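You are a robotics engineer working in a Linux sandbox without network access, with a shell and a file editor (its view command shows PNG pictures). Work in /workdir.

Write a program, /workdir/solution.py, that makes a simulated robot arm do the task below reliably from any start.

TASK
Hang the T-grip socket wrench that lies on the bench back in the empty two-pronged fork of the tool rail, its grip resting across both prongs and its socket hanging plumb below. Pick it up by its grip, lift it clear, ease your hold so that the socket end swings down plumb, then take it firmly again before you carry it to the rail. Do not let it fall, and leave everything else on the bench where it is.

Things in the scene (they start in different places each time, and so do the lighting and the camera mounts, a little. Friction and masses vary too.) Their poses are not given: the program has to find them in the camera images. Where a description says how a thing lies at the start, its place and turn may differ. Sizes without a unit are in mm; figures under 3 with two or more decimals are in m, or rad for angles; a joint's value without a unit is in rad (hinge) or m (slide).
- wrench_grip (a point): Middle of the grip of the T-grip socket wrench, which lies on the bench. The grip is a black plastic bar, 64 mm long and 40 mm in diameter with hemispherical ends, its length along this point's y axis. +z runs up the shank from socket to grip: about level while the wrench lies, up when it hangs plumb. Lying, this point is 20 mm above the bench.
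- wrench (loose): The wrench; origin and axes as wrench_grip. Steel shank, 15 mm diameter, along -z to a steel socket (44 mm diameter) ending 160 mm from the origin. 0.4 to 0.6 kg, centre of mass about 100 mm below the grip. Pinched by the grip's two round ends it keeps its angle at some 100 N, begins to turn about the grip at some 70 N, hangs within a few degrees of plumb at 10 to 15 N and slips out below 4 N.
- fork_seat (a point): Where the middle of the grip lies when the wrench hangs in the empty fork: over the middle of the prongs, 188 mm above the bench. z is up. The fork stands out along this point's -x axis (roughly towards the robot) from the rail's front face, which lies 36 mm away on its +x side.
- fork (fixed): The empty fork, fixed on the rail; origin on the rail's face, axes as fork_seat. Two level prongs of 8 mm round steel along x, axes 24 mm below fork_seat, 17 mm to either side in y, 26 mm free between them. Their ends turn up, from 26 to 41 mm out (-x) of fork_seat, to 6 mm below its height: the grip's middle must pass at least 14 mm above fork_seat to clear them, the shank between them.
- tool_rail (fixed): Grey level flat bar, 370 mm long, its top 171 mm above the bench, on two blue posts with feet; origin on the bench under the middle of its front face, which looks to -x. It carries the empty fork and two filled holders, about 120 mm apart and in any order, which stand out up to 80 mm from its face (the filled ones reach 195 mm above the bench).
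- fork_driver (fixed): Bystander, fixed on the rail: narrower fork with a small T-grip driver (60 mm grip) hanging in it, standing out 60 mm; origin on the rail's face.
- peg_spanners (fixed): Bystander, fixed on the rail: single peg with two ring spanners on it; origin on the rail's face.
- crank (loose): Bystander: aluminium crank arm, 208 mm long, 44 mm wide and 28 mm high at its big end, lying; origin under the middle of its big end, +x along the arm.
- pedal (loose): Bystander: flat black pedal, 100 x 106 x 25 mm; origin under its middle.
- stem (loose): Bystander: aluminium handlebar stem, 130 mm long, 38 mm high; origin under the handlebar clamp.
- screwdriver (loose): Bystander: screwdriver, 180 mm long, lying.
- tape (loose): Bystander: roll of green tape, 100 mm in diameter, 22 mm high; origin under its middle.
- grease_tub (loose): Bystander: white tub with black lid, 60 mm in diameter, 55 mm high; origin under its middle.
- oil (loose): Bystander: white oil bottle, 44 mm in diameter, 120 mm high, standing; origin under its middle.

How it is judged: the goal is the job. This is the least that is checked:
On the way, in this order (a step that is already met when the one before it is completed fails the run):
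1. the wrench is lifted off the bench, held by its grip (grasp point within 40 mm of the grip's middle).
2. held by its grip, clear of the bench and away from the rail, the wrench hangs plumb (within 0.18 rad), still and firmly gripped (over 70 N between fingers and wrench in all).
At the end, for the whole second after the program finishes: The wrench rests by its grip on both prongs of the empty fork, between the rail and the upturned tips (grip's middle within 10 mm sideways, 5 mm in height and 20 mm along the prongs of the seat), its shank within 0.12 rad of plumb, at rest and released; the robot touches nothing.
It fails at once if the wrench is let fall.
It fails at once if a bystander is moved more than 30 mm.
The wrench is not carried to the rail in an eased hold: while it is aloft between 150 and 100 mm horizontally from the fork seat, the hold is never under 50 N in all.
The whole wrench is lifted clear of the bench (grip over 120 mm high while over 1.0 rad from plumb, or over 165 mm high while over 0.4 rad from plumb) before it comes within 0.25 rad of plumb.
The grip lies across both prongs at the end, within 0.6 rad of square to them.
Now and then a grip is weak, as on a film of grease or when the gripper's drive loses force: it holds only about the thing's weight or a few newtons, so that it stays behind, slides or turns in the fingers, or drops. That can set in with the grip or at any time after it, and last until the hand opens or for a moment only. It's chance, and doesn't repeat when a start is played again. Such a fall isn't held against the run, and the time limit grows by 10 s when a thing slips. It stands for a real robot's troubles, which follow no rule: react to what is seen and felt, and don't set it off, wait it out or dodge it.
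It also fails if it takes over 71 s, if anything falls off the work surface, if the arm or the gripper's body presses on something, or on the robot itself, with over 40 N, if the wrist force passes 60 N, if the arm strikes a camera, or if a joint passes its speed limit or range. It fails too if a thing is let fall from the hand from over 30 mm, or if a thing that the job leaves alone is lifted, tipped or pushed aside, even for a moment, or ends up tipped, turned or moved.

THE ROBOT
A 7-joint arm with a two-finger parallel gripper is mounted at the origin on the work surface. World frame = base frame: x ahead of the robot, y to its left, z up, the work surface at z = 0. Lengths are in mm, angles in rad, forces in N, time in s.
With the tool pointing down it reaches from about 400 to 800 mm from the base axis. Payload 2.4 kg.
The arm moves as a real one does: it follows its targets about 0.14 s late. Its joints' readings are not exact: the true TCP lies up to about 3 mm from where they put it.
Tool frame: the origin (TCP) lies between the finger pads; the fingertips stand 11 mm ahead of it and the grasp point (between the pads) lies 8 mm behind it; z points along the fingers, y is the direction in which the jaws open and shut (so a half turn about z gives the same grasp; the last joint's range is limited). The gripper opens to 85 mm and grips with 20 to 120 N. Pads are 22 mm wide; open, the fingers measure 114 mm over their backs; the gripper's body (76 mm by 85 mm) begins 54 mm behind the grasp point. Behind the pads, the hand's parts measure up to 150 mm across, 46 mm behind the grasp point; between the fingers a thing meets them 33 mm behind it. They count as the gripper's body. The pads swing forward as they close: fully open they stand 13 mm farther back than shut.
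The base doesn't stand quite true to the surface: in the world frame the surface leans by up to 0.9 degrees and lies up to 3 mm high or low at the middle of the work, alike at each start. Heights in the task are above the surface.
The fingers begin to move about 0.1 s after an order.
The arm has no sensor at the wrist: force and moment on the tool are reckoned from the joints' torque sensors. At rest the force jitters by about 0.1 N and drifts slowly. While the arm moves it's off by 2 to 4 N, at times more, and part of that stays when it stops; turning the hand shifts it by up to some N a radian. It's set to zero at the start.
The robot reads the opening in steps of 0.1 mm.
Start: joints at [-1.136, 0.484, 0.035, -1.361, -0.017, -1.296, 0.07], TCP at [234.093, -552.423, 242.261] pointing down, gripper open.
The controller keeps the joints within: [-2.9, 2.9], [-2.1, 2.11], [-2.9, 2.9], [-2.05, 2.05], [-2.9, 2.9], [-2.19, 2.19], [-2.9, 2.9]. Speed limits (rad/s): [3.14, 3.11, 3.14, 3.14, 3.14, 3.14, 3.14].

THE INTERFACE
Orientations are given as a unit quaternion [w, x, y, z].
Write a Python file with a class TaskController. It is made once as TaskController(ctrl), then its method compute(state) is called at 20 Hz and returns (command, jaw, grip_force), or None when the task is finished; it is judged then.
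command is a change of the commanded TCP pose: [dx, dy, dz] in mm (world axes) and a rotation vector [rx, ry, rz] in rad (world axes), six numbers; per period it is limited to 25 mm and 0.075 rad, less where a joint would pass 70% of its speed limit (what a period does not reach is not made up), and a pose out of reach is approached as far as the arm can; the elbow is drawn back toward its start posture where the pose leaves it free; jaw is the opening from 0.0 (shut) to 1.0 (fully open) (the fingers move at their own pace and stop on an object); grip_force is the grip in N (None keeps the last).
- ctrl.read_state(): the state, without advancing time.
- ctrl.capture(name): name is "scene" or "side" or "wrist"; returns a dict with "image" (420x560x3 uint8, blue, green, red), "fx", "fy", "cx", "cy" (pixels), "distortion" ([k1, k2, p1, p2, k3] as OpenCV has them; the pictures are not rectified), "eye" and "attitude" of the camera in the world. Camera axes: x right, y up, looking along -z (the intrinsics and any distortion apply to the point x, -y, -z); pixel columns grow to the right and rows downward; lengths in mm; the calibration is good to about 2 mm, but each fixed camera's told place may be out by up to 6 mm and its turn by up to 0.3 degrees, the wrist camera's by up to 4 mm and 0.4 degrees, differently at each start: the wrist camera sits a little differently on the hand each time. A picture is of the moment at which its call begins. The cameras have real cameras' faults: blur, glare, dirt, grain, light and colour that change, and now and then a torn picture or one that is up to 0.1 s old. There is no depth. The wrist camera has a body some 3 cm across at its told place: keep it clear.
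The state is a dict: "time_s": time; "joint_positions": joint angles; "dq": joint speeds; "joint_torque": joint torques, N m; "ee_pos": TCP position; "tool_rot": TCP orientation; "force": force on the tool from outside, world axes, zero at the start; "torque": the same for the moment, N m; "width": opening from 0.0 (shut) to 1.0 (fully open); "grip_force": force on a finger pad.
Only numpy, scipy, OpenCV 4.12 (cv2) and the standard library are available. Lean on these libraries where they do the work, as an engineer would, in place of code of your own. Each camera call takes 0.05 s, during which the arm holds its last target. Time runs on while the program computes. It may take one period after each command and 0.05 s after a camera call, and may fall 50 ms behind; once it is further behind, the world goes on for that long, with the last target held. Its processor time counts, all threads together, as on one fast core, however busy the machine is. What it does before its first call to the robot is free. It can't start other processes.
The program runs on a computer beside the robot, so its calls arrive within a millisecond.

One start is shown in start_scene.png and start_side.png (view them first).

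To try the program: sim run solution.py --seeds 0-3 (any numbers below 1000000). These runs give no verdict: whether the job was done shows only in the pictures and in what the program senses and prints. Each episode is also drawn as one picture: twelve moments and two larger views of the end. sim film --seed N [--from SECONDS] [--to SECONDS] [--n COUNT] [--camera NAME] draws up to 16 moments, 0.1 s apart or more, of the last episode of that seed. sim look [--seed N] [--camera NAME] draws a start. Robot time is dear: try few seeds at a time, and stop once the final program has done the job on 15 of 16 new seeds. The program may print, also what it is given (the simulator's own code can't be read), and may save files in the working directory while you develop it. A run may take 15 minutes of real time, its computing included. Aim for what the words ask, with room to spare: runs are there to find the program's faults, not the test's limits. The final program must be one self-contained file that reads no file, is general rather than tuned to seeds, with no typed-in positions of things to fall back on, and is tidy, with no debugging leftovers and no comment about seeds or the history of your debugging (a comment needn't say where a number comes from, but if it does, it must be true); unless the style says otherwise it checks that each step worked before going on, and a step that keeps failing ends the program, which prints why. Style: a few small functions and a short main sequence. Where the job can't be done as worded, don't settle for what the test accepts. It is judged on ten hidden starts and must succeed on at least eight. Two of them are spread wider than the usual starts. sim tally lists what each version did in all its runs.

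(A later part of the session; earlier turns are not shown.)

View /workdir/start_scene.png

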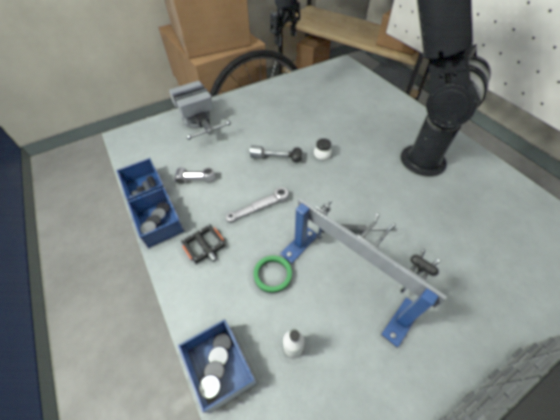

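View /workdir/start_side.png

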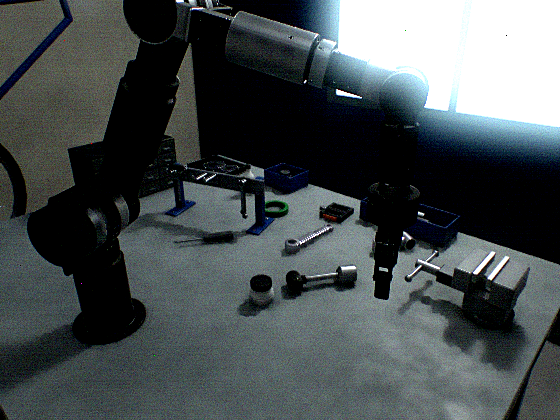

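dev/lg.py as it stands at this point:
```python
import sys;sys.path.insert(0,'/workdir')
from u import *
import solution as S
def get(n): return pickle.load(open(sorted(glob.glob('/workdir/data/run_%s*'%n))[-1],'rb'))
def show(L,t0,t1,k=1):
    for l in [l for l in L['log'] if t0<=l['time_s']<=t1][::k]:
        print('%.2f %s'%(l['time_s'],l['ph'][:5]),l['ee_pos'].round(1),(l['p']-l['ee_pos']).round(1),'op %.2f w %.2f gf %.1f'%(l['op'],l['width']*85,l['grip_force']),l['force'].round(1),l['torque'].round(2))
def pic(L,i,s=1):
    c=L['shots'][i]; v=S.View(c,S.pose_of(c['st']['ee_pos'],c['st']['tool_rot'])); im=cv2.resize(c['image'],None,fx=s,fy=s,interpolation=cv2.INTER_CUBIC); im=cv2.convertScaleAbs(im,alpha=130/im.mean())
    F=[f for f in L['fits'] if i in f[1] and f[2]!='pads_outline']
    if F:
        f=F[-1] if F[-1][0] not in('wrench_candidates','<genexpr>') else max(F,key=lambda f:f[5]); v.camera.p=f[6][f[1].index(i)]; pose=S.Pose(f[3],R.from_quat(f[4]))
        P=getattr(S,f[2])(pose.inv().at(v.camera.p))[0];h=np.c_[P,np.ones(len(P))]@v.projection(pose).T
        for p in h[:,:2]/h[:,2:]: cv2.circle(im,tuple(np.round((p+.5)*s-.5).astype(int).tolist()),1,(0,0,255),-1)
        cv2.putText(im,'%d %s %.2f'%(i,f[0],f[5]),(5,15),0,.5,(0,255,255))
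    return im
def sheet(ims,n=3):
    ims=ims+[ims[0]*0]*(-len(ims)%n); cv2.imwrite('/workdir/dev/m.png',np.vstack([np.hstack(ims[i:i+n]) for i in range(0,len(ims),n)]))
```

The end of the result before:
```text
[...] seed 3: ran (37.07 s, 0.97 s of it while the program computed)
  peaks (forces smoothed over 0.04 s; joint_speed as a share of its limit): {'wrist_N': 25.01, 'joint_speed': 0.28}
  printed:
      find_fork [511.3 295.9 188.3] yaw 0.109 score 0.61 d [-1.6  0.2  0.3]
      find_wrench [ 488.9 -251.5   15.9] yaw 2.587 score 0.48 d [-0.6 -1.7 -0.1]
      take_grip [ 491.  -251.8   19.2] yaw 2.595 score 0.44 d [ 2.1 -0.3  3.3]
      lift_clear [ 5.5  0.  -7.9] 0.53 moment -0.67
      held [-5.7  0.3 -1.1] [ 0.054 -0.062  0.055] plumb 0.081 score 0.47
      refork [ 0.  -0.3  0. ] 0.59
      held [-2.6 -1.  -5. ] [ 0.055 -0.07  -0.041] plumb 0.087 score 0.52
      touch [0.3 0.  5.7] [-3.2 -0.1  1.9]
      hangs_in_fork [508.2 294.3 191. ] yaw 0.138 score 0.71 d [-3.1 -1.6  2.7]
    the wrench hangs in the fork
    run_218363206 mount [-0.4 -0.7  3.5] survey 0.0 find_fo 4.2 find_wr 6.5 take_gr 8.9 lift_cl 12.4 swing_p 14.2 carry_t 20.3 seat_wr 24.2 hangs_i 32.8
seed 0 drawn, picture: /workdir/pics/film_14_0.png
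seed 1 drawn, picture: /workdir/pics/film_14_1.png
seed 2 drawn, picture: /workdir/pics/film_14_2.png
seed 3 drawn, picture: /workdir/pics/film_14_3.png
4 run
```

```bash
cd /workdir/dev; python3 -c "
from lg import *
L=get('218317793');show(L,11.4,13)
A=[pic(L,len(L['shots'])-1)]
L=get('218358053');t={a:b for a,b in L['txt']};show(L,11,14,2);print();show(L,16.5,21.5,2);print();show(L,28,33.5,2)
A+=[pic(L,i) for i in range(5,len(L['shots']))]
for n in('218360568','218363206'):
  L=get(n);A+=[pic(L,len(L['shots'])-1)]
sheet(A)"
```

View /workdir/dev/m.png

View /workdir/pics/film_14_0.png

```text
11.41 take_ [ 481.7 -424.8   34.6] [  0.2   0.  -13. ] op 77.00 w 77.03 gf 0.0 [2.6 3.6 1.1] [-0.   -0.15  0.34]
11.46 take_ [ 481.7 -424.8   31. ] [  0.2   0.  -12.3] op 77.00 w 77.03 gf 0.0 [2.6 3.1 1.4] [-0.01 -0.14  0.34]
11.51 take_ [ 481.7 -424.8   27.5] [  0.2   0.  -11.4] op 77.00 w 77.03 gf 0.0 [3.8 3.  0.1] [ 0.06 -0.12  0.42]
11.56 take_ [ 481.7 -424.8   24.3] [  0.1   0.  -10.3] op 77.00 w 77.03 gf 0.0 [2.3 4.2 0.2] [ 0.09 -0.07  0.38]
11.61 take_ [ 481.7 -424.8   21.3] [ 0.1  0.  -9.1] op 77.00 w 77.03 gf 0.0 [ 2.2  3.9 -0.4] [ 0.13 -0.03  0.38]
11.66 take_ [ 481.7 -424.8   18.6] [ 0.1  0.  -7.7] op 77.00 w 77.03 gf 0.0 [ 2.3  2.4 -0. ] [ 0.06 -0.06  0.28]
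11.71 take_ [ 481.7 -424.8   16.2] [ 0.1  0.  -6.1] op 77.00 w 77.03 gf 0.0 [ 2.   2.4 -0.9] [ 0.1  -0.    0.27]
11.76 take_ [ 481.7 -424.8   14.2] [ 0.1  0.  -4.4] op 77.00 w 77.03 gf 0.0 [ 2.7  4.1 -1.5] [0.19 0.01 0.39]
11.81 take_ [ 481.7 -424.8   12.7] [ 0.1 -0.  -2.9] op 77.00 w 77.03 gf 0.0 [ 1.4  2.7 -0.9] [ 0.11 -0.01  0.26]
11.86 take_ [ 481.7 -424.8   11.6] [ 0.2 -0.  -1.8] op 77.00 w 77.03 gf 0.0 [ 2.   1.8 -0.1] [ 0.05 -0.05  0.22]
11.91 take_ [ 481.7 -424.8   11. ] [ 0.1 -0.  -1.2] op 77.00 w 77.03 gf 0.0 [ 2.5  2.4 -0.5] [ 0.08 -0.04  0.28]
11.96 take_ [ 481.8 -424.8   10.7] [ 0.1  0.  -0.9] op 77.00 w 77.03 gf 0.0 [2.6 2.2 0. ] [ 0.05 -0.07  0.28]
12.01 take_ [ 481.8 -424.9   10.6] [ 0.   0.1 -0.8] op 77.00 w 77.03 gf 0.0 [ 2.7  1.9 -0.1] [ 0.05 -0.07  0.28]
12.06 take_ [ 481.8 -424.9   10.5] [ 0.   0.1 -0.7] op 77.00 w 77.03 gf 0.0 [2.6 1.9 0.4] [ 0.03 -0.08  0.26]
12.11 take_ [ 481.8 -424.9   10.3] [ 0.1  0.1 -0.5] op 0.00 w 77.03 gf 0.0 [2.5 1.6 0.1] [ 0.03 -0.08  0.27]
12.16 take_ [ 481.7 -424.8   10.2] [ 0.1  0.  -0.4] op 0.00 w 77.03 gf 0.0 [3.  1.9 0.1] [ 0.04 -0.07  0.28]
12.21 take_ [ 481.7 -424.8   10. ] [ 0.1 -0.  -0.2] op 0.00 w 77.03 gf 0.0 [2.8 2.2 0.1] [ 0.06 -0.08  0.29]
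12.26 take_ [ 481.7 -424.7    9.9] [ 0.2 -0.1 -0.1] op 0.00 w 71.37 gf 0.0 [2.5 2.3 0.2] [ 0.03 -0.07  0.28]
12.31 take_ [ 481.6 -424.7    9.8] [ 0.2 -0.1  0. ] op 0.00 w 64.31 gf 0.0 [2.6 2.3 0.7] [ 0.   -0.1   0.27]
12.36 take_ [ 481.7 -425.2   10.9] [ 0.2  0.4 -1.1] op 0.00 w 59.22 gf 124.6 [ 2.7  2.5 18.1] [ 0.16 -0.13  0.23]
12.41 take_ [ 481.8 -425.3   11.2] [ 0.   0.5 -1.4] op 0.00 w 58.94 gf 127.6 [1.2 2.4 5. ] [0.12 0.11 0.29]
12.46 take_ [ 481.8 -425.3   11.2] [ 0.   0.5 -1.4] op 0.00 w 58.94 gf 127.9 [0.3 3.9 9.6] [0.4  0.21 0.26]
12.51 take_ [ 481.9 -425.4   11.1] [-0.   0.6 -1.3] op 0.00 w 58.94 gf 128.1 [ 0.   4.6 11.6] [0.46 0.28 0.26]
12.56 take_ [ 481.9 -425.4   11.1] [-0.   0.6 -1.3] op 0.00 w 58.94 gf 128.1 [-0.   4.7 11. ] [0.49 0.29 0.26]
12.61 take_ [ 481.9 -425.3   10.7] [-0.1  0.5 -0.9] op 0.00 w 61.48 gf 38.4 [ 1.6  3.  -0.5] [-0.06 -0.06  0.35]
12.66 take_ [ 481.9 -425.    10.4] [-0.   0.2 -0.6] op 0.00 w 62.05 gf 26.7 [ 1.7  3.4 -0. ] [-0.04 -0.2   0.3 ]
12.71 start [ 481.9 -424.9   10.3] [-0.   0.1 -0.5] op 0.00 w 62.05 gf 25.1 [2.  3.  2.9] [-0.11 -0.17  0.29]
11.01 take_ [568.9   5.8  18.3] [ 0.9  1.5 -5.7] op 77.00 w 77.03 gf 0.0 [ -8.1 -10.4  -4. ] [-2.13  1.35  0.74]
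11.11 take_ [569.3   6.7  15.1] [ 0.5  0.6 -2.7] op 77.00 w 77.03 gf 0.0 [ -9.8 -11.4  -3.7] [-2.28  1.59  0.87]
11.21 take_ [569.6   7.2  13.5] [ 0.2  0.1 -1.1] op 77.00 w 77.03 gf 0.0 [ -9.7 -10.9  -3.8] [-2.22  1.6   0.88]
11.31 take_ [569.8   7.6  13.2] [ 0.  -0.2 -0.9] op 77.00 w 77.03 gf 0.0 [-10.5 -11.1  -3.9] [-2.24  1.68  0.94]
11.41 take_ [569.9   7.9  13.2] [-0.1 -0.5 -0.8] op 0.00 w 77.03 gf 0.0 [-10.4 -11.1  -3.9] [-2.2   1.73  0.93]
11.51 take_ [569.9   8.2  13.2] [-0.1 -0.9 -0.8] op 0.00 w 77.03 gf 0.0 [-10.3 -10.8  -4.2] [-2.21  1.67  0.92]
11.61 take_ [569.9   8.3  13.1] [-0.1 -0.9 -0.7] op 0.00 w 64.31 gf 1.0 [ -8.5 -11.3  -2.9] [-2.22  1.26  0.82]
11.71 take_ [570.6   7.8  14.3] [-0.8 -0.4 -1.9] op 0.00 w 59.22 gf 125.1 [-11.9 -10.9  12.3] [-1.54  1.58  0.85]
11.81 take_ [570.6   7.8  14.3] [-0.8 -0.4 -1.9] op 0.00 w 59.22 gf 125.1 [-12.8 -11.3  13.5] [-1.56  1.73  0.88]
11.91 take_ [570.6   7.8  14.3] [-0.8 -0.4 -1.9] op 0.00 w 59.22 gf 125.2 [-13.4 -11.4  14.3] [-1.51  1.8   0.9 ]
12.01 lift_ [570.6   7.8  14.2] [-0.8 -0.4 -0.9] op 0.00 w 59.22 gf 125.3 [-13.8 -11.5  14.6] [-1.5   1.88  0.93]
12.11 lift_ [570.6   7.8  14.3] [-0.8 -0.4  6.3] op 0.00 w 59.22 gf 125.4 [-12.9 -11.1  12. ] [-1.54  1.83  0.9 ]
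12.21 lift_ [570.1   7.7  15.3] [-0.3 -0.3 17.9] op 0.00 w 59.08 gf 128.8 [ -7.8 -11.   -6. ] [-2.21  1.28  0.84]
12.31 lift_ [568.    8.5  21.9] [-0.3 -5.2 27.1] op 0.00 w 59.08 gf 129.4 [-8.7 -9.  -8.3] [-1.68  1.33  0.8 ]
12.41 lift_ [566.6   7.6  34.8] [ -2.1 -10.4  31.5] op 0.00 w 59.08 gf 129.7 [ -9.4  -9.9 -12. ] [-1.88  1.33  0.82]
12.51 lift_ [565.8   3.6  52. ] [ -4.6 -12.6  32.1] op 0.00 w 59.08 gf 129.7 [-7.3 -9.1 -8.4] [-1.69  1.1   0.69]
12.61 lift_ [563.3  -2.2  69.8] [ -5.1 -12.6  30.8] op 0.00 w 59.08 gf 129.7 [ -8.1 -10.2  -8.8] [-1.83  1.2   0.75]
12.71 lift_ [560.2  -8.3  87.2] [ -4.5 -11.3  27.2] op 0.00 w 59.08 gf 129.7 [-7.7 -9.8 -7.8] [-1.68  1.16  0.72]
12.81 lift_ [557.5 -14.  103.3] [-3.5 -9.  20.6] op 0.00 w 59.08 gf 129.7 [-8.  -9.4 -8.3] [-1.71  1.21  0.74]
12.91 lift_ [555.4 -18.7 116.3] [-2.1 -5.4 11.1] op 0.00 w 59.08 gf 129.7 [ -9.2 -11.1  -7.5] [-1.86  1.39  0.81]
13.01 lift_ [554.2 -22.1 124.5] [-0.9 -2.   2.8] op 0.00 w 59.08 gf 129.7 [ -7.3 -10.5  -6.9] [-1.73  1.13  0.68]
13.11 lift_ [553.6 -23.5 127.3] [-0.3 -0.6  0.1] op 0.00 w 59.08 gf 129.7 [-7.8 -9.8 -7.6] [-1.69  1.18  0.71]
13.21 lift_ [553.  -23.6 127.3] [ 0.3 -0.5  0. ] op 0.00 w 59.08 gf 129.7 [ -8.1 -10.1  -8.1] [-1.72  1.24  0.73]
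13.41 lift_ [553.1 -23.9 127.6] [-0.7 -1.9  6. ] op 0.00 w 59.08 gf 129.7 [ -9.3 -10.4  -8. ] [-1.73  1.42  0.85]
13.51 lift_ [552.4 -24.2 128.9] [-2.2 -6.  20.5] op 0.00 w 59.08 gf 129.7 [-9.3 -9.3 -8.7] [-1.59  1.41  0.85]
13.61 lift_ [550.7 -26.5 137.2] [-3.6 -9.5 33.3] op 0.00 w 59.08 gf 129.7 [ -8.3 -10.1  -9.9] [-1.79  1.24  0.77]
13.71 lift_ [548.9 -31.3 154.1] [ -4.9 -10.8  38.7] op 0.00 w 59.08 gf 129.7 [ -7.7 -10.5 -10.1] [-1.91  1.14  0.74]
13.81 lift_ [546.5 -37.2 175.4] [ -5.3 -10.1  36.4] op 0.00 w 59.08 gf 129.7 [ -9.6 -10.3  -7.6] [-1.7   1.41  0.83]
13.91 lift_ [543.9 -43.2 196.8] [-4.4 -7.3 26.5] op 0.00 w 59.08 gf 129.7 [ -9.3 -11.3  -7.7] [-1.93  1.4   0.82]

16.51 swing [ 301.5 -384.7  225.7] [-1.5 -2.8 -0.7] op 0.00 w 59.08 gf 129.7 [-8.1 -3.9 -7.3] [-0.58  0.83  0.37]
16.61 swing [ 299.6 -387.3  225.7] [ 0.4 -0.2 -0.7] op 0.00 w 59.08 gf 129.7 [-9.  -3.7 -6.7] [-0.51  1.02  0.42]
16.71 swing [ 299.9 -387.6  225.3] [ 0.1  0.1 -0.3] op 0.00 w 59.08 gf 129.7 [-9.7 -3.  -7. ] [-0.44  1.14  0.46]
16.81 swing [ 300.5 -387.8  225.4] [-0.5  0.3 -0.4] op 59.23 w 59.08 gf 129.7 [-9.7 -3.5 -7.9] [-0.59  1.07  0.45]
16.91 swing [ 300.7 -388.   225.8] [-0.7  0.5 -0.8] op 59.53 w 59.08 gf 129.7 [-8.7 -4.5 -6.7] [-0.68  0.99  0.44]
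17.01 swing [ 300.3 -387.7  225.8] [-0.3  0.2 -0.8] op 59.83 w 59.08 gf 129.7 [-9.  -5.3 -6.7] [-0.82  1.01  0.42]
17.11 swing [ 300.1 -387.6  225.8] [-0.1  0.1 -0.8] op 60.13 w 59.93 gf 93.6 [-9.  -4.5 -5.9] [-0.64  0.97  0.42]
17.21 swing [ 299.9 -387.4  225.7] [ 0.1 -0.1 -0.7] op 60.43 w 60.21 gf 84.0 [-9.1 -4.4 -6.4] [-0.63  1.04  0.44]
17.31 swing [ 299.9 -387.4  225.7] [ 0.1 -0.1 -0.7] op 60.73 w 60.49 gf 74.6 [-9.3 -4.8 -6.3] [-0.69  1.05  0.43]
17.41 swing [ 299.9 -387.6  225.8] [ 0.1  0.1 -0.8] op 61.03 w 60.77 gf 65.2 [-8.9 -5.3 -5.5] [-0.82  1.09  0.39]
17.51 swing [ 299.7 -387.7  225.8] [ 0.3  0.2 -0.8] op 61.33 w 61.06 gf 55.1 [-10.5  -7.4  -5.7] [-1.22  1.48  0.45]
17.61 swing [ 299.2 -387.8  225.7] [ 0.8  0.3 -0.7] op 61.58 w 61.34 gf 45.5 [-13.1  -6.4  -8.3] [-1.21  1.97  0.51]
17.71 swing [ 299.1 -387.4  225.2] [ 0.9 -0.1 -0.2] op 61.76 w 61.62 gf 36.3 [-11.2  -5.3 -10.7] [-0.92  1.7   0.49]
17.81 swing [ 300.8 -387.   225.2] [-0.8 -0.5 -0.2] op 61.89 w 61.76 gf 30.2 [-7.7 -3.1 -7.2] [-0.56  1.19  0.51]
17.91 swing [ 301.3 -387.3  225.8] [-1.3 -0.2 -0.8] op 62.00 w 61.90 gf 26.5 [-7.8 -3.  -6.2] [-0.58  1.22  0.5 ]
18.01 swing [ 300.2 -387.8  225.9] [-0.2  0.3 -0.9] op 62.09 w 62.05 gf 23.7 [-8.7 -4.6 -6.3] [-0.83  1.64  0.42]
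18.11 swing [ 299.3 -387.9  225.5] [ 0.7  0.4 -0.5] op 62.15 w 62.05 gf 21.0 [-9.4 -4.3 -6.3] [-0.76  1.76  0.41]
18.21 swing [ 299.2 -388.   225.6] [ 0.8  0.5 -0.6] op 62.21 w 62.19 gf 19.2 [-10.4  -4.4  -6. ] [-0.81  1.88  0.42]
18.31 swing [ 299.6 -387.9  225.7] [ 0.4  0.4 -0.7] op 62.25 w 62.19 gf 18.1 [-9.  -5.3 -6.3] [-0.92  1.56  0.41]
18.41 swing [ 300.3 -387.4  225.7] [-0.3 -0.1 -0.7] op 62.29 w 62.33 gf 17.1 [-8.  -5.3 -6. ] [-0.94  1.33  0.42]
18.51 swing [ 300.4 -387.4  225.7] [-0.4 -0.1 -0.7] op 62.32 w 62.33 gf 16.3 [-8.2 -5.6 -5.2] [-0.96  1.34  0.42]
18.61 swing [ 300.  -387.5  225.6] [ 0.   0.  -0.6] op 62.34 w 62.33 gf 15.7 [-9.3 -5.9 -5.9] [-1.03  1.62  0.43]
18.71 swing [ 299.6 -387.7  225.6] [ 0.4  0.2 -0.6] op 62.37 w 62.33 gf 15.2 [-10.2  -5.3  -6. ] [-0.97  1.81  0.46]
18.81 swing [ 299.7 -387.6  225.6] [ 0.3  0.1 -0.6] op 62.39 w 62.47 gf 14.8 [-9.3 -5.  -6.1] [-0.88  1.63  0.46]
18.91 swing [ 300.1 -387.4  225.6] [-0.1 -0.1 -0.6] op 62.40 w 62.47 gf 14.4 [-7.7 -5.8 -6.3] [-1.01  1.32  0.41]
19.01 swing [ 300.1 -387.3  225.7] [-0.1 -0.2 -0.7] op 62.42 w 62.47 gf 14.1 [-8.3 -5.9 -6.6] [-1.04  1.39  0.41]
19.11 swing [ 299.8 -387.5  225.6] [ 0.2 -0.  -0.6] op 62.43 w 62.47 gf 13.8 [-8.2 -5.9 -6.1] [-1.01  1.47  0.36]
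19.21 swing [ 299.6 -387.6  225.6] [ 0.4  0.1 -0.6] op 62.44 w 62.47 gf 13.6 [-8.9 -5.4 -6.5] [-0.97  1.56  0.39]
19.31 swing [ 299.8 -387.6  225.6] [ 0.2  0.1 -0.6] op 62.45 w 62.47 gf 13.3 [-8.9 -5.2 -7. ] [-0.96  1.54  0.43]
19.41 swing [ 300.2 -387.5  225.6] [-0.2  0.  -0.6] op 62.46 w 62.47 gf 13.2 [-8.8 -5.3 -7.1] [-0.99  1.48  0.44]
19.51 swing [ 300.2 -387.5  225.6] [-0.2 -0.  -0.6] op 62.47 w 62.47 gf 13.0 [-8.7 -5.4 -7.2] [-0.98  1.5   0.43]
19.61 swing [ 299.9 -387.6  225.6] [ 0.1  0.1 -0.6] op 62.47 w 62.47 gf 12.9 [-8.6 -4.5 -6.8] [-0.83  1.53  0.39]
19.71 swing [ 299.7 -387.7  225.6] [ 0.3  0.2 -0.6] op 62.47 w 62.47 gf 12.8 [-9.1 -4.6 -5.9] [-0.83  1.6   0.41]
19.81 swing [ 299.9 -387.6  225.6] [ 0.1  0.1 -0.6] op 62.47 w 62.47 gf 12.8 [-8.5 -4.6 -6.2] [-0.83  1.51  0.41]
19.91 swing [ 300.1 -387.5  225.6] [-0.1 -0.  -0.6] op 62.47 w 62.47 gf 12.8 [-8.3 -4.4 -6.1] [-0.77  1.41  0.41]
20.01 swing [ 300.1 -387.5  225.6] [-0.1  0.  -0.6] op 62.47 w 62.47 gf 12.8 [-8.9 -4.2 -6.1] [-0.73  1.5   0.44]
20.11 swing [ 299.9 -387.6  225.6] [ 0.1  0.1 -0.6] op 62.47 w 62.47 gf 12.8 [-9.  -4.1 -5.8] [-0.72  1.61  0.42]
20.21 swing [ 299.8 -387.7  225.6] [ 0.2  0.2 -0.6] op 62.47 w 62.47 gf 12.8 [-9.2 -3.8 -6. ] [-0.7   1.6   0.43]
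20.31 swing [ 299.9 -387.6  225.6] [ 0.1  0.1 -0.6] op 62.47 w 62.47 gf 12.8 [-9.  -3.9 -6. ] [-0.73  1.53  0.43]
20.41 swing [ 300.1 -387.5  225.6] [-0.1 -0.  -0.6] op 0.00 w 62.47 gf 12.8 [-8.7 -4.3 -5.9] [-0.8   1.46  0.42]
20.51 swing [ 300.1 -387.5  225.7] [-0.1  0.  -0.7] op 0.00 w 58.23 gf 127.5 [-7.7 -4.6 -7.3] [-0.82  1.34  0.4 ]
20.61 swing [ 299.8 -387.7  225.6] [ 0.2  0.2 -0.6] op 0.00 w 57.95 gf 129.0 [-8.5 -4.4 -6.1] [-0.78  1.51  0.38]
20.71 swing [ 299.9 -387.6  225.6] [ 0.1  0.1 -0.6] op 0.00 w 57.95 gf 129.0 [-7.9 -3.8 -6.5] [-0.73  1.36  0.39]
20.81 swing [ 300.  -387.6  225.6] [-0.   0.1 -0.6] op 0.00 w 57.95 gf 129.0 [-8.7 -4.2 -5.7] [-0.73  1.49  0.42]
20.91 swing [ 299.9 -387.6  225.6] [ 0.1  0.1 -0.6] op 0.00 w 57.95 gf 129.0 [-8.6 -4.2 -5.8] [-0.75  1.49  0.42]
21.01 swing [ 300.  -387.6  225.6] [ 0.   0.1 -0.6] op 0.00 w 57.95 gf 129.0 [-8.7 -4.2 -5.8] [-0.73  1.48  0.41]
21.11 swing [ 300.  -387.6  225.6] [ 0.   0.1 -0.6] op 0.00 w 57.95 gf 129.0 [-8.6 -4.4 -5.6] [-0.75  1.49  0.41]
21.21 swing [ 299.9 -387.6  225.6] [ 0.1  0.1 -0.6] op 0.00 w 57.95 gf 129.0 [-8.7 -4.2 -5.7] [-0.73  1.49  0.41]
21.31 swing [ 299.9 -387.5  225.6] [ 0.1  0.  -0.6] op 0.00 w 57.95 gf 129.0 [-8.8 -4.2 -5.8] [-0.7   1.51  0.42]
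21.46 carry [ 299.9 -387.5  225.6] [ 0.6  2.2 -0.4] op 0.00 w 57.95 gf 129.0 [-8.7 -3.8 -5.8] [-0.69  1.5   0.42]

28.01 seat_ [451.3 112.5 196. ] [ 0.   0.  -2.1] op 0.00 w 57.95 gf 129.0 [-9.6 -2.3 -6.3] [-0.33  1.74  0.37]
28.11 seat_ [451.5 112.6 195.4] [-0.2 -0.  -2.4] op 0.00 w 57.95 gf 129.0 [-9.1 -2.2 -6. ] [-0.35  1.65  0.35]
28.21 seat_ [451.8 112.7 194.8] [-0.5 -0.1 -2.8] op 0.00 w 57.95 gf 129.0 [-9.2 -1.9 -6.7] [-0.38  1.71  0.35]
28.31 seat_ [452.1 112.8 194.1] [-0.8 -0.2 -3.2] op 0.00 w 57.95 gf 129.0 [-9.1 -2.3 -6.1] [-0.38  1.67  0.35]
28.41 seat_ [451.9 112.8 193. ] [-0.7 -0.2 -3.1] op 0.00 w 57.95 gf 129.1 [-7.8 -2.4 -5.9] [-0.38  1.43  0.29]
28.51 seat_ [451.5 112.6 191.6] [-0.3 -0.  -2.9] op 0.00 w 57.95 gf 129.0 [-7.5 -2.7 -5.8] [-0.44  1.39  0.25]
28.61 seat_ [451.5 112.6 190.7] [0. 0. 0.] op 0.00 w 57.95 gf 130.0 [-9.2 -2.2  3.2] [-0.48  1.6   0.24]
28.71 seat_ [451.7 112.6 190.7] [-0.2  0.   0.1] op 58.25 w 57.95 gf 130.1 [-8.2 -1.6  3.7] [-0.33  1.45  0.24]
28.81 seat_ [451.5 112.6 190.7] [-0.  0.  0.] op 58.55 w 57.95 gf 130.1 [-7.1 -0.8  1.7] [-0.2   1.23  0.25]
28.91 seat_ [451.4 112.5 190.8] [ 0.1  0.  -0. ] op 58.85 w 57.95 gf 129.9 [-6.5 -0.9 -0.3] [-0.19  1.12  0.31]
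29.01 seat_ [451.1 112.5 190.7] [0.4 0.1 0. ] op 59.15 w 59.08 gf 98.5 [-7.3 -2.1 -5.8] [-0.4   1.4   0.26]
29.11 seat_ [450.8 112.2 190.7] [ 0.7  0.3 -0. ] op 59.45 w 59.36 gf 90.7 [-7.7 -3.2 -6.3] [-0.54  1.4   0.25]
29.21 seat_ [451.  112.3 190.9] [ 0.5  0.3 -0.2] op 59.75 w 59.50 gf 83.1 [-7.8 -3.1 -6.5] [-0.55  1.46  0.27]
29.31 seat_ [451.3 112.4 191.1] [ 0.2  0.2 -0.4] op 60.05 w 59.78 gf 75.5 [-7.5 -3.  -6.6] [-0.57  1.39  0.26]
29.41 seat_ [451.3 112.4 191.2] [ 0.1  0.1 -0.5] op 60.35 w 60.07 gf 68.1 [-7.6 -3.2 -6.7] [-0.56  1.43  0.27]
29.51 seat_ [451.4 112.5 191.3] [ 0.1  0.1 -0.5] op 60.65 w 60.35 gf 60.8 [-7.8 -3.  -7. ] [-0.57  1.44  0.26]
29.61 seat_ [451.4 112.5 191.3] [ 0.1  0.1 -0.6] op 60.94 w 60.63 gf 53.7 [-7.7 -2.9 -7.3] [-0.55  1.48  0.29]
29.71 seat_ [451.4 112.5 191.3] [ 0.1  0.1 -0.6] op 61.19 w 60.92 gf 46.8 [-7.6 -3.  -7.2] [-0.56  1.45  0.27]
29.81 seat_ [451.4 112.5 191.3] [ 0.1  0.1 -0.6] op 61.40 w 61.20 gf 40.6 [-7.7 -2.6 -7.1] [-0.53  1.45  0.28]
29.91 seat_ [451.4 112.5 191.3] [ 0.1  0.1 -0.6] op 61.57 w 61.48 gf 35.5 [-7.8 -2.6 -7.3] [-0.49  1.48  0.28]
30.01 seat_ [451.4 112.5 191.4] [ 0.1  0.1 -0.6] op 61.72 w 61.62 gf 31.5 [-7.7 -2.8 -7. ] [-0.5   1.46  0.28]
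30.11 seat_ [451.5 112.5 191.4] [ 0.   0.1 -0.6] op 61.83 w 61.76 gf 28.3 [-7.7 -3.  -7.2] [-0.52  1.47  0.28]
30.21 seat_ [451.5 112.5 191.4] [ 0.   0.1 -0.6] op 61.93 w 61.90 gf 25.7 [-7.7 -2.8 -7.1] [-0.49  1.45  0.27]
30.31 seat_ [451.5 112.5 191.4] [ 0.   0.1 -0.6] op 62.02 w 61.90 gf 23.5 [-7.6 -2.7 -6.9] [-0.5   1.41  0.27]
30.41 seat_ [451.5 112.5 191.4] [ 0.   0.1 -0.6] op 62.09 w 62.05 gf 21.8 [-7.6 -2.8 -7.1] [-0.51  1.41  0.26]
30.51 seat_ [451.5 112.5 191.4] [ 0.   0.1 -0.6] op 62.15 w 62.05 gf 20.3 [-7.6 -2.7 -7.1] [-0.48  1.41  0.27]
30.61 seat_ [451.5 112.5 191.4] [ 0.   0.1 -0.6] op 62.20 w 62.19 gf 19.1 [-7.5 -2.7 -6.9] [-0.51  1.4   0.26]
30.71 seat_ [451.4 112.5 191.4] [ 0.1  0.1 -0.6] op 62.24 w 62.19 gf 18.1 [-7.4 -2.7 -6.7] [-0.47  1.38  0.25]
30.81 seat_ [451.4 112.5 191.4] [ 0.1  0.1 -0.6] op 62.28 w 62.33 gf 17.2 [-7.7 -2.5 -6.4] [-0.45  1.4   0.25]
30.91 seat_ [451.4 112.5 191.4] [ 0.1  0.1 -0.6] op 62.31 w 62.33 gf 16.5 [-7.7 -2.6 -6.5] [-0.46  1.4   0.28]
31.01 seat_ [451.4 112.5 191.4] [ 0.1  0.1 -0.6] op 62.34 w 62.33 gf 15.8 [-7.4 -2.6 -6.6] [-0.47  1.4   0.27]
31.11 seat_ [451.4 112.5 191.4] [ 0.1  0.1 -0.6] op 62.36 w 62.33 gf 15.3 [-7.5 -2.6 -6.6] [-0.44  1.42  0.28]
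31.21 seat_ [451.4 112.5 191.4] [ 0.1  0.1 -0.6] op 62.38 w 62.33 gf 14.9 [-7.7 -2.6 -6.5] [-0.45  1.4   0.27]
31.31 seat_ [451.4 112.5 191.4] [ 0.1  0.1 -0.6] op 62.40 w 62.47 gf 14.5 [-7.2 -2.6 -6.5] [-0.45  1.38  0.25]
31.41 seat_ [451.4 112.5 191.4] [ 0.1  0.1 -0.6] op 62.42 w 62.47 gf 14.1 [-7.5 -2.5 -6.4] [-0.45  1.39  0.27]
31.51 seat_ [451.4 112.5 191.4] [ 0.1  0.1 -0.6] op 62.43 w 62.47 gf 13.9 [-7.5 -2.5 -6.4] [-0.47  1.4   0.28]
31.61 seat_ [451.4 112.5 191.4] [ 0.1  0.1 -0.6] op 62.44 w 62.47 gf 13.6 [-7.4 -2.4 -6.4] [-0.47  1.41  0.26]
31.71 seat_ [451.4 112.5 191.4] [ 0.1  0.1 -0.6] op 62.45 w 62.47 gf 13.4 [-7.6 -2.6 -6.6] [-0.46  1.41  0.28]
31.81 seat_ [451.4 112.5 191.4] [ 0.1  0.1 -0.6] op 62.46 w 62.47 gf 13.2 [-7.6 -2.5 -6.2] [-0.47  1.41  0.26]
31.91 seat_ [451.4 112.5 191.4] [ 0.1  0.1 -0.6] op 62.47 w 62.47 gf 13.1 [-7.2 -2.8 -6.7] [-0.46  1.39  0.26]
32.01 seat_ [451.4 112.5 191.4] [ 0.1  0.1 -0.6] op 77.00 w 62.47 gf 12.9 [-7.6 -2.6 -6.5] [-0.46  1.37  0.26]
32.11 seat_ [451.7 112.5 191.6] [-0.2  0.  -0.8] op 77.00 w 68.26 gf 0.0 [-7.7 -2.8 -1.2] [-0.51  1.33  0.25]
32.21 seat_ [452.1 112.6 192. ] [-0.6 -0.  -1.2] op 77.00 w 76.89 gf 0.0 [-8.  -3.1 -0.8] [-0.55  1.44  0.28]
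32.31 seat_ [452.1 112.5 192. ] [-0.6  0.  -1.2] op 77.00 w 77.03 gf 0.0 [-7.7 -3.1 -1. ] [-0.53  1.4   0.29]
32.41 seat_ [452.  112.6 192. ] [-0.5 -0.1  2.6] op 77.00 w 77.03 gf 0.0 [-7.9 -2.3 -0.7] [-0.45  1.39  0.28]
32.51 seat_ [451.4 112.4 192.2] [ 0.1  0.1 12.1] op 77.00 w 77.03 gf 0.0 [-8.1 -3.  -2. ] [-0.57  1.43  0.28]
32.61 seat_ [450.7 112.3 196.5] [ 0.8  0.3 20.8] op 77.00 w 77.03 gf 0.0 [-9.4 -4.9 -1.6] [-0.86  1.65  0.29]
32.71 seat_ [451.  112.7 207. ] [ 0.5 -0.2 23.9] op 77.00 w 77.03 gf 0.0 [-9.1 -1.4 -0.7] [-0.25  1.59  0.37]
32.81 seat_ [451.5 113.  220.5] [-0.  -0.4 22.1] op 77.00 w 77.03 gf 0.0 [-9.7 -2.7 -1.2] [-0.52  1.72  0.36]
32.91 seat_ [451.8 113.  233.8] [-0.3 -0.4 16. ] op 77.00 w 77.03 gf 0.0 [-9.6 -3.  -1.3] [-0.56  1.7   0.37]
33.01 hangs [452.  112.7 244.4] [-2.3 -0.1  6.8] op 85.00 w 77.03 gf 0.0 [-8.1 -1.6 -0.2] [-0.26  1.36  0.31]
33.11 hangs [451.6 112.5 250. ] [-13.5   0.2   4.3] op 85.00 w 77.03 gf 0.0 [-8.  -1.9 -0.1] [-0.35  1.43  0.33]
33.21 hangs [447.3 112.2 252.8] [-25.8   0.5   5.9] op 85.00 w 84.94 gf 0.0 [-6.4 -2.6 -1.2] [-0.53  1.27  0.27]
33.31 hangs [434.6 112.4 255.9] [-28.1   0.4   6.8] op 85.00 w 84.94 gf 0.0 [-6.6 -1.8 -0.6] [-0.35  1.2   0.27]
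33.41 hangs [418.6 112.7 260.2] [-18.5   0.    4.2] op 85.00 w 84.94 gf 0.0 [-7.5 -3.8 -1.6] [-0.69  1.28  0.29]
```

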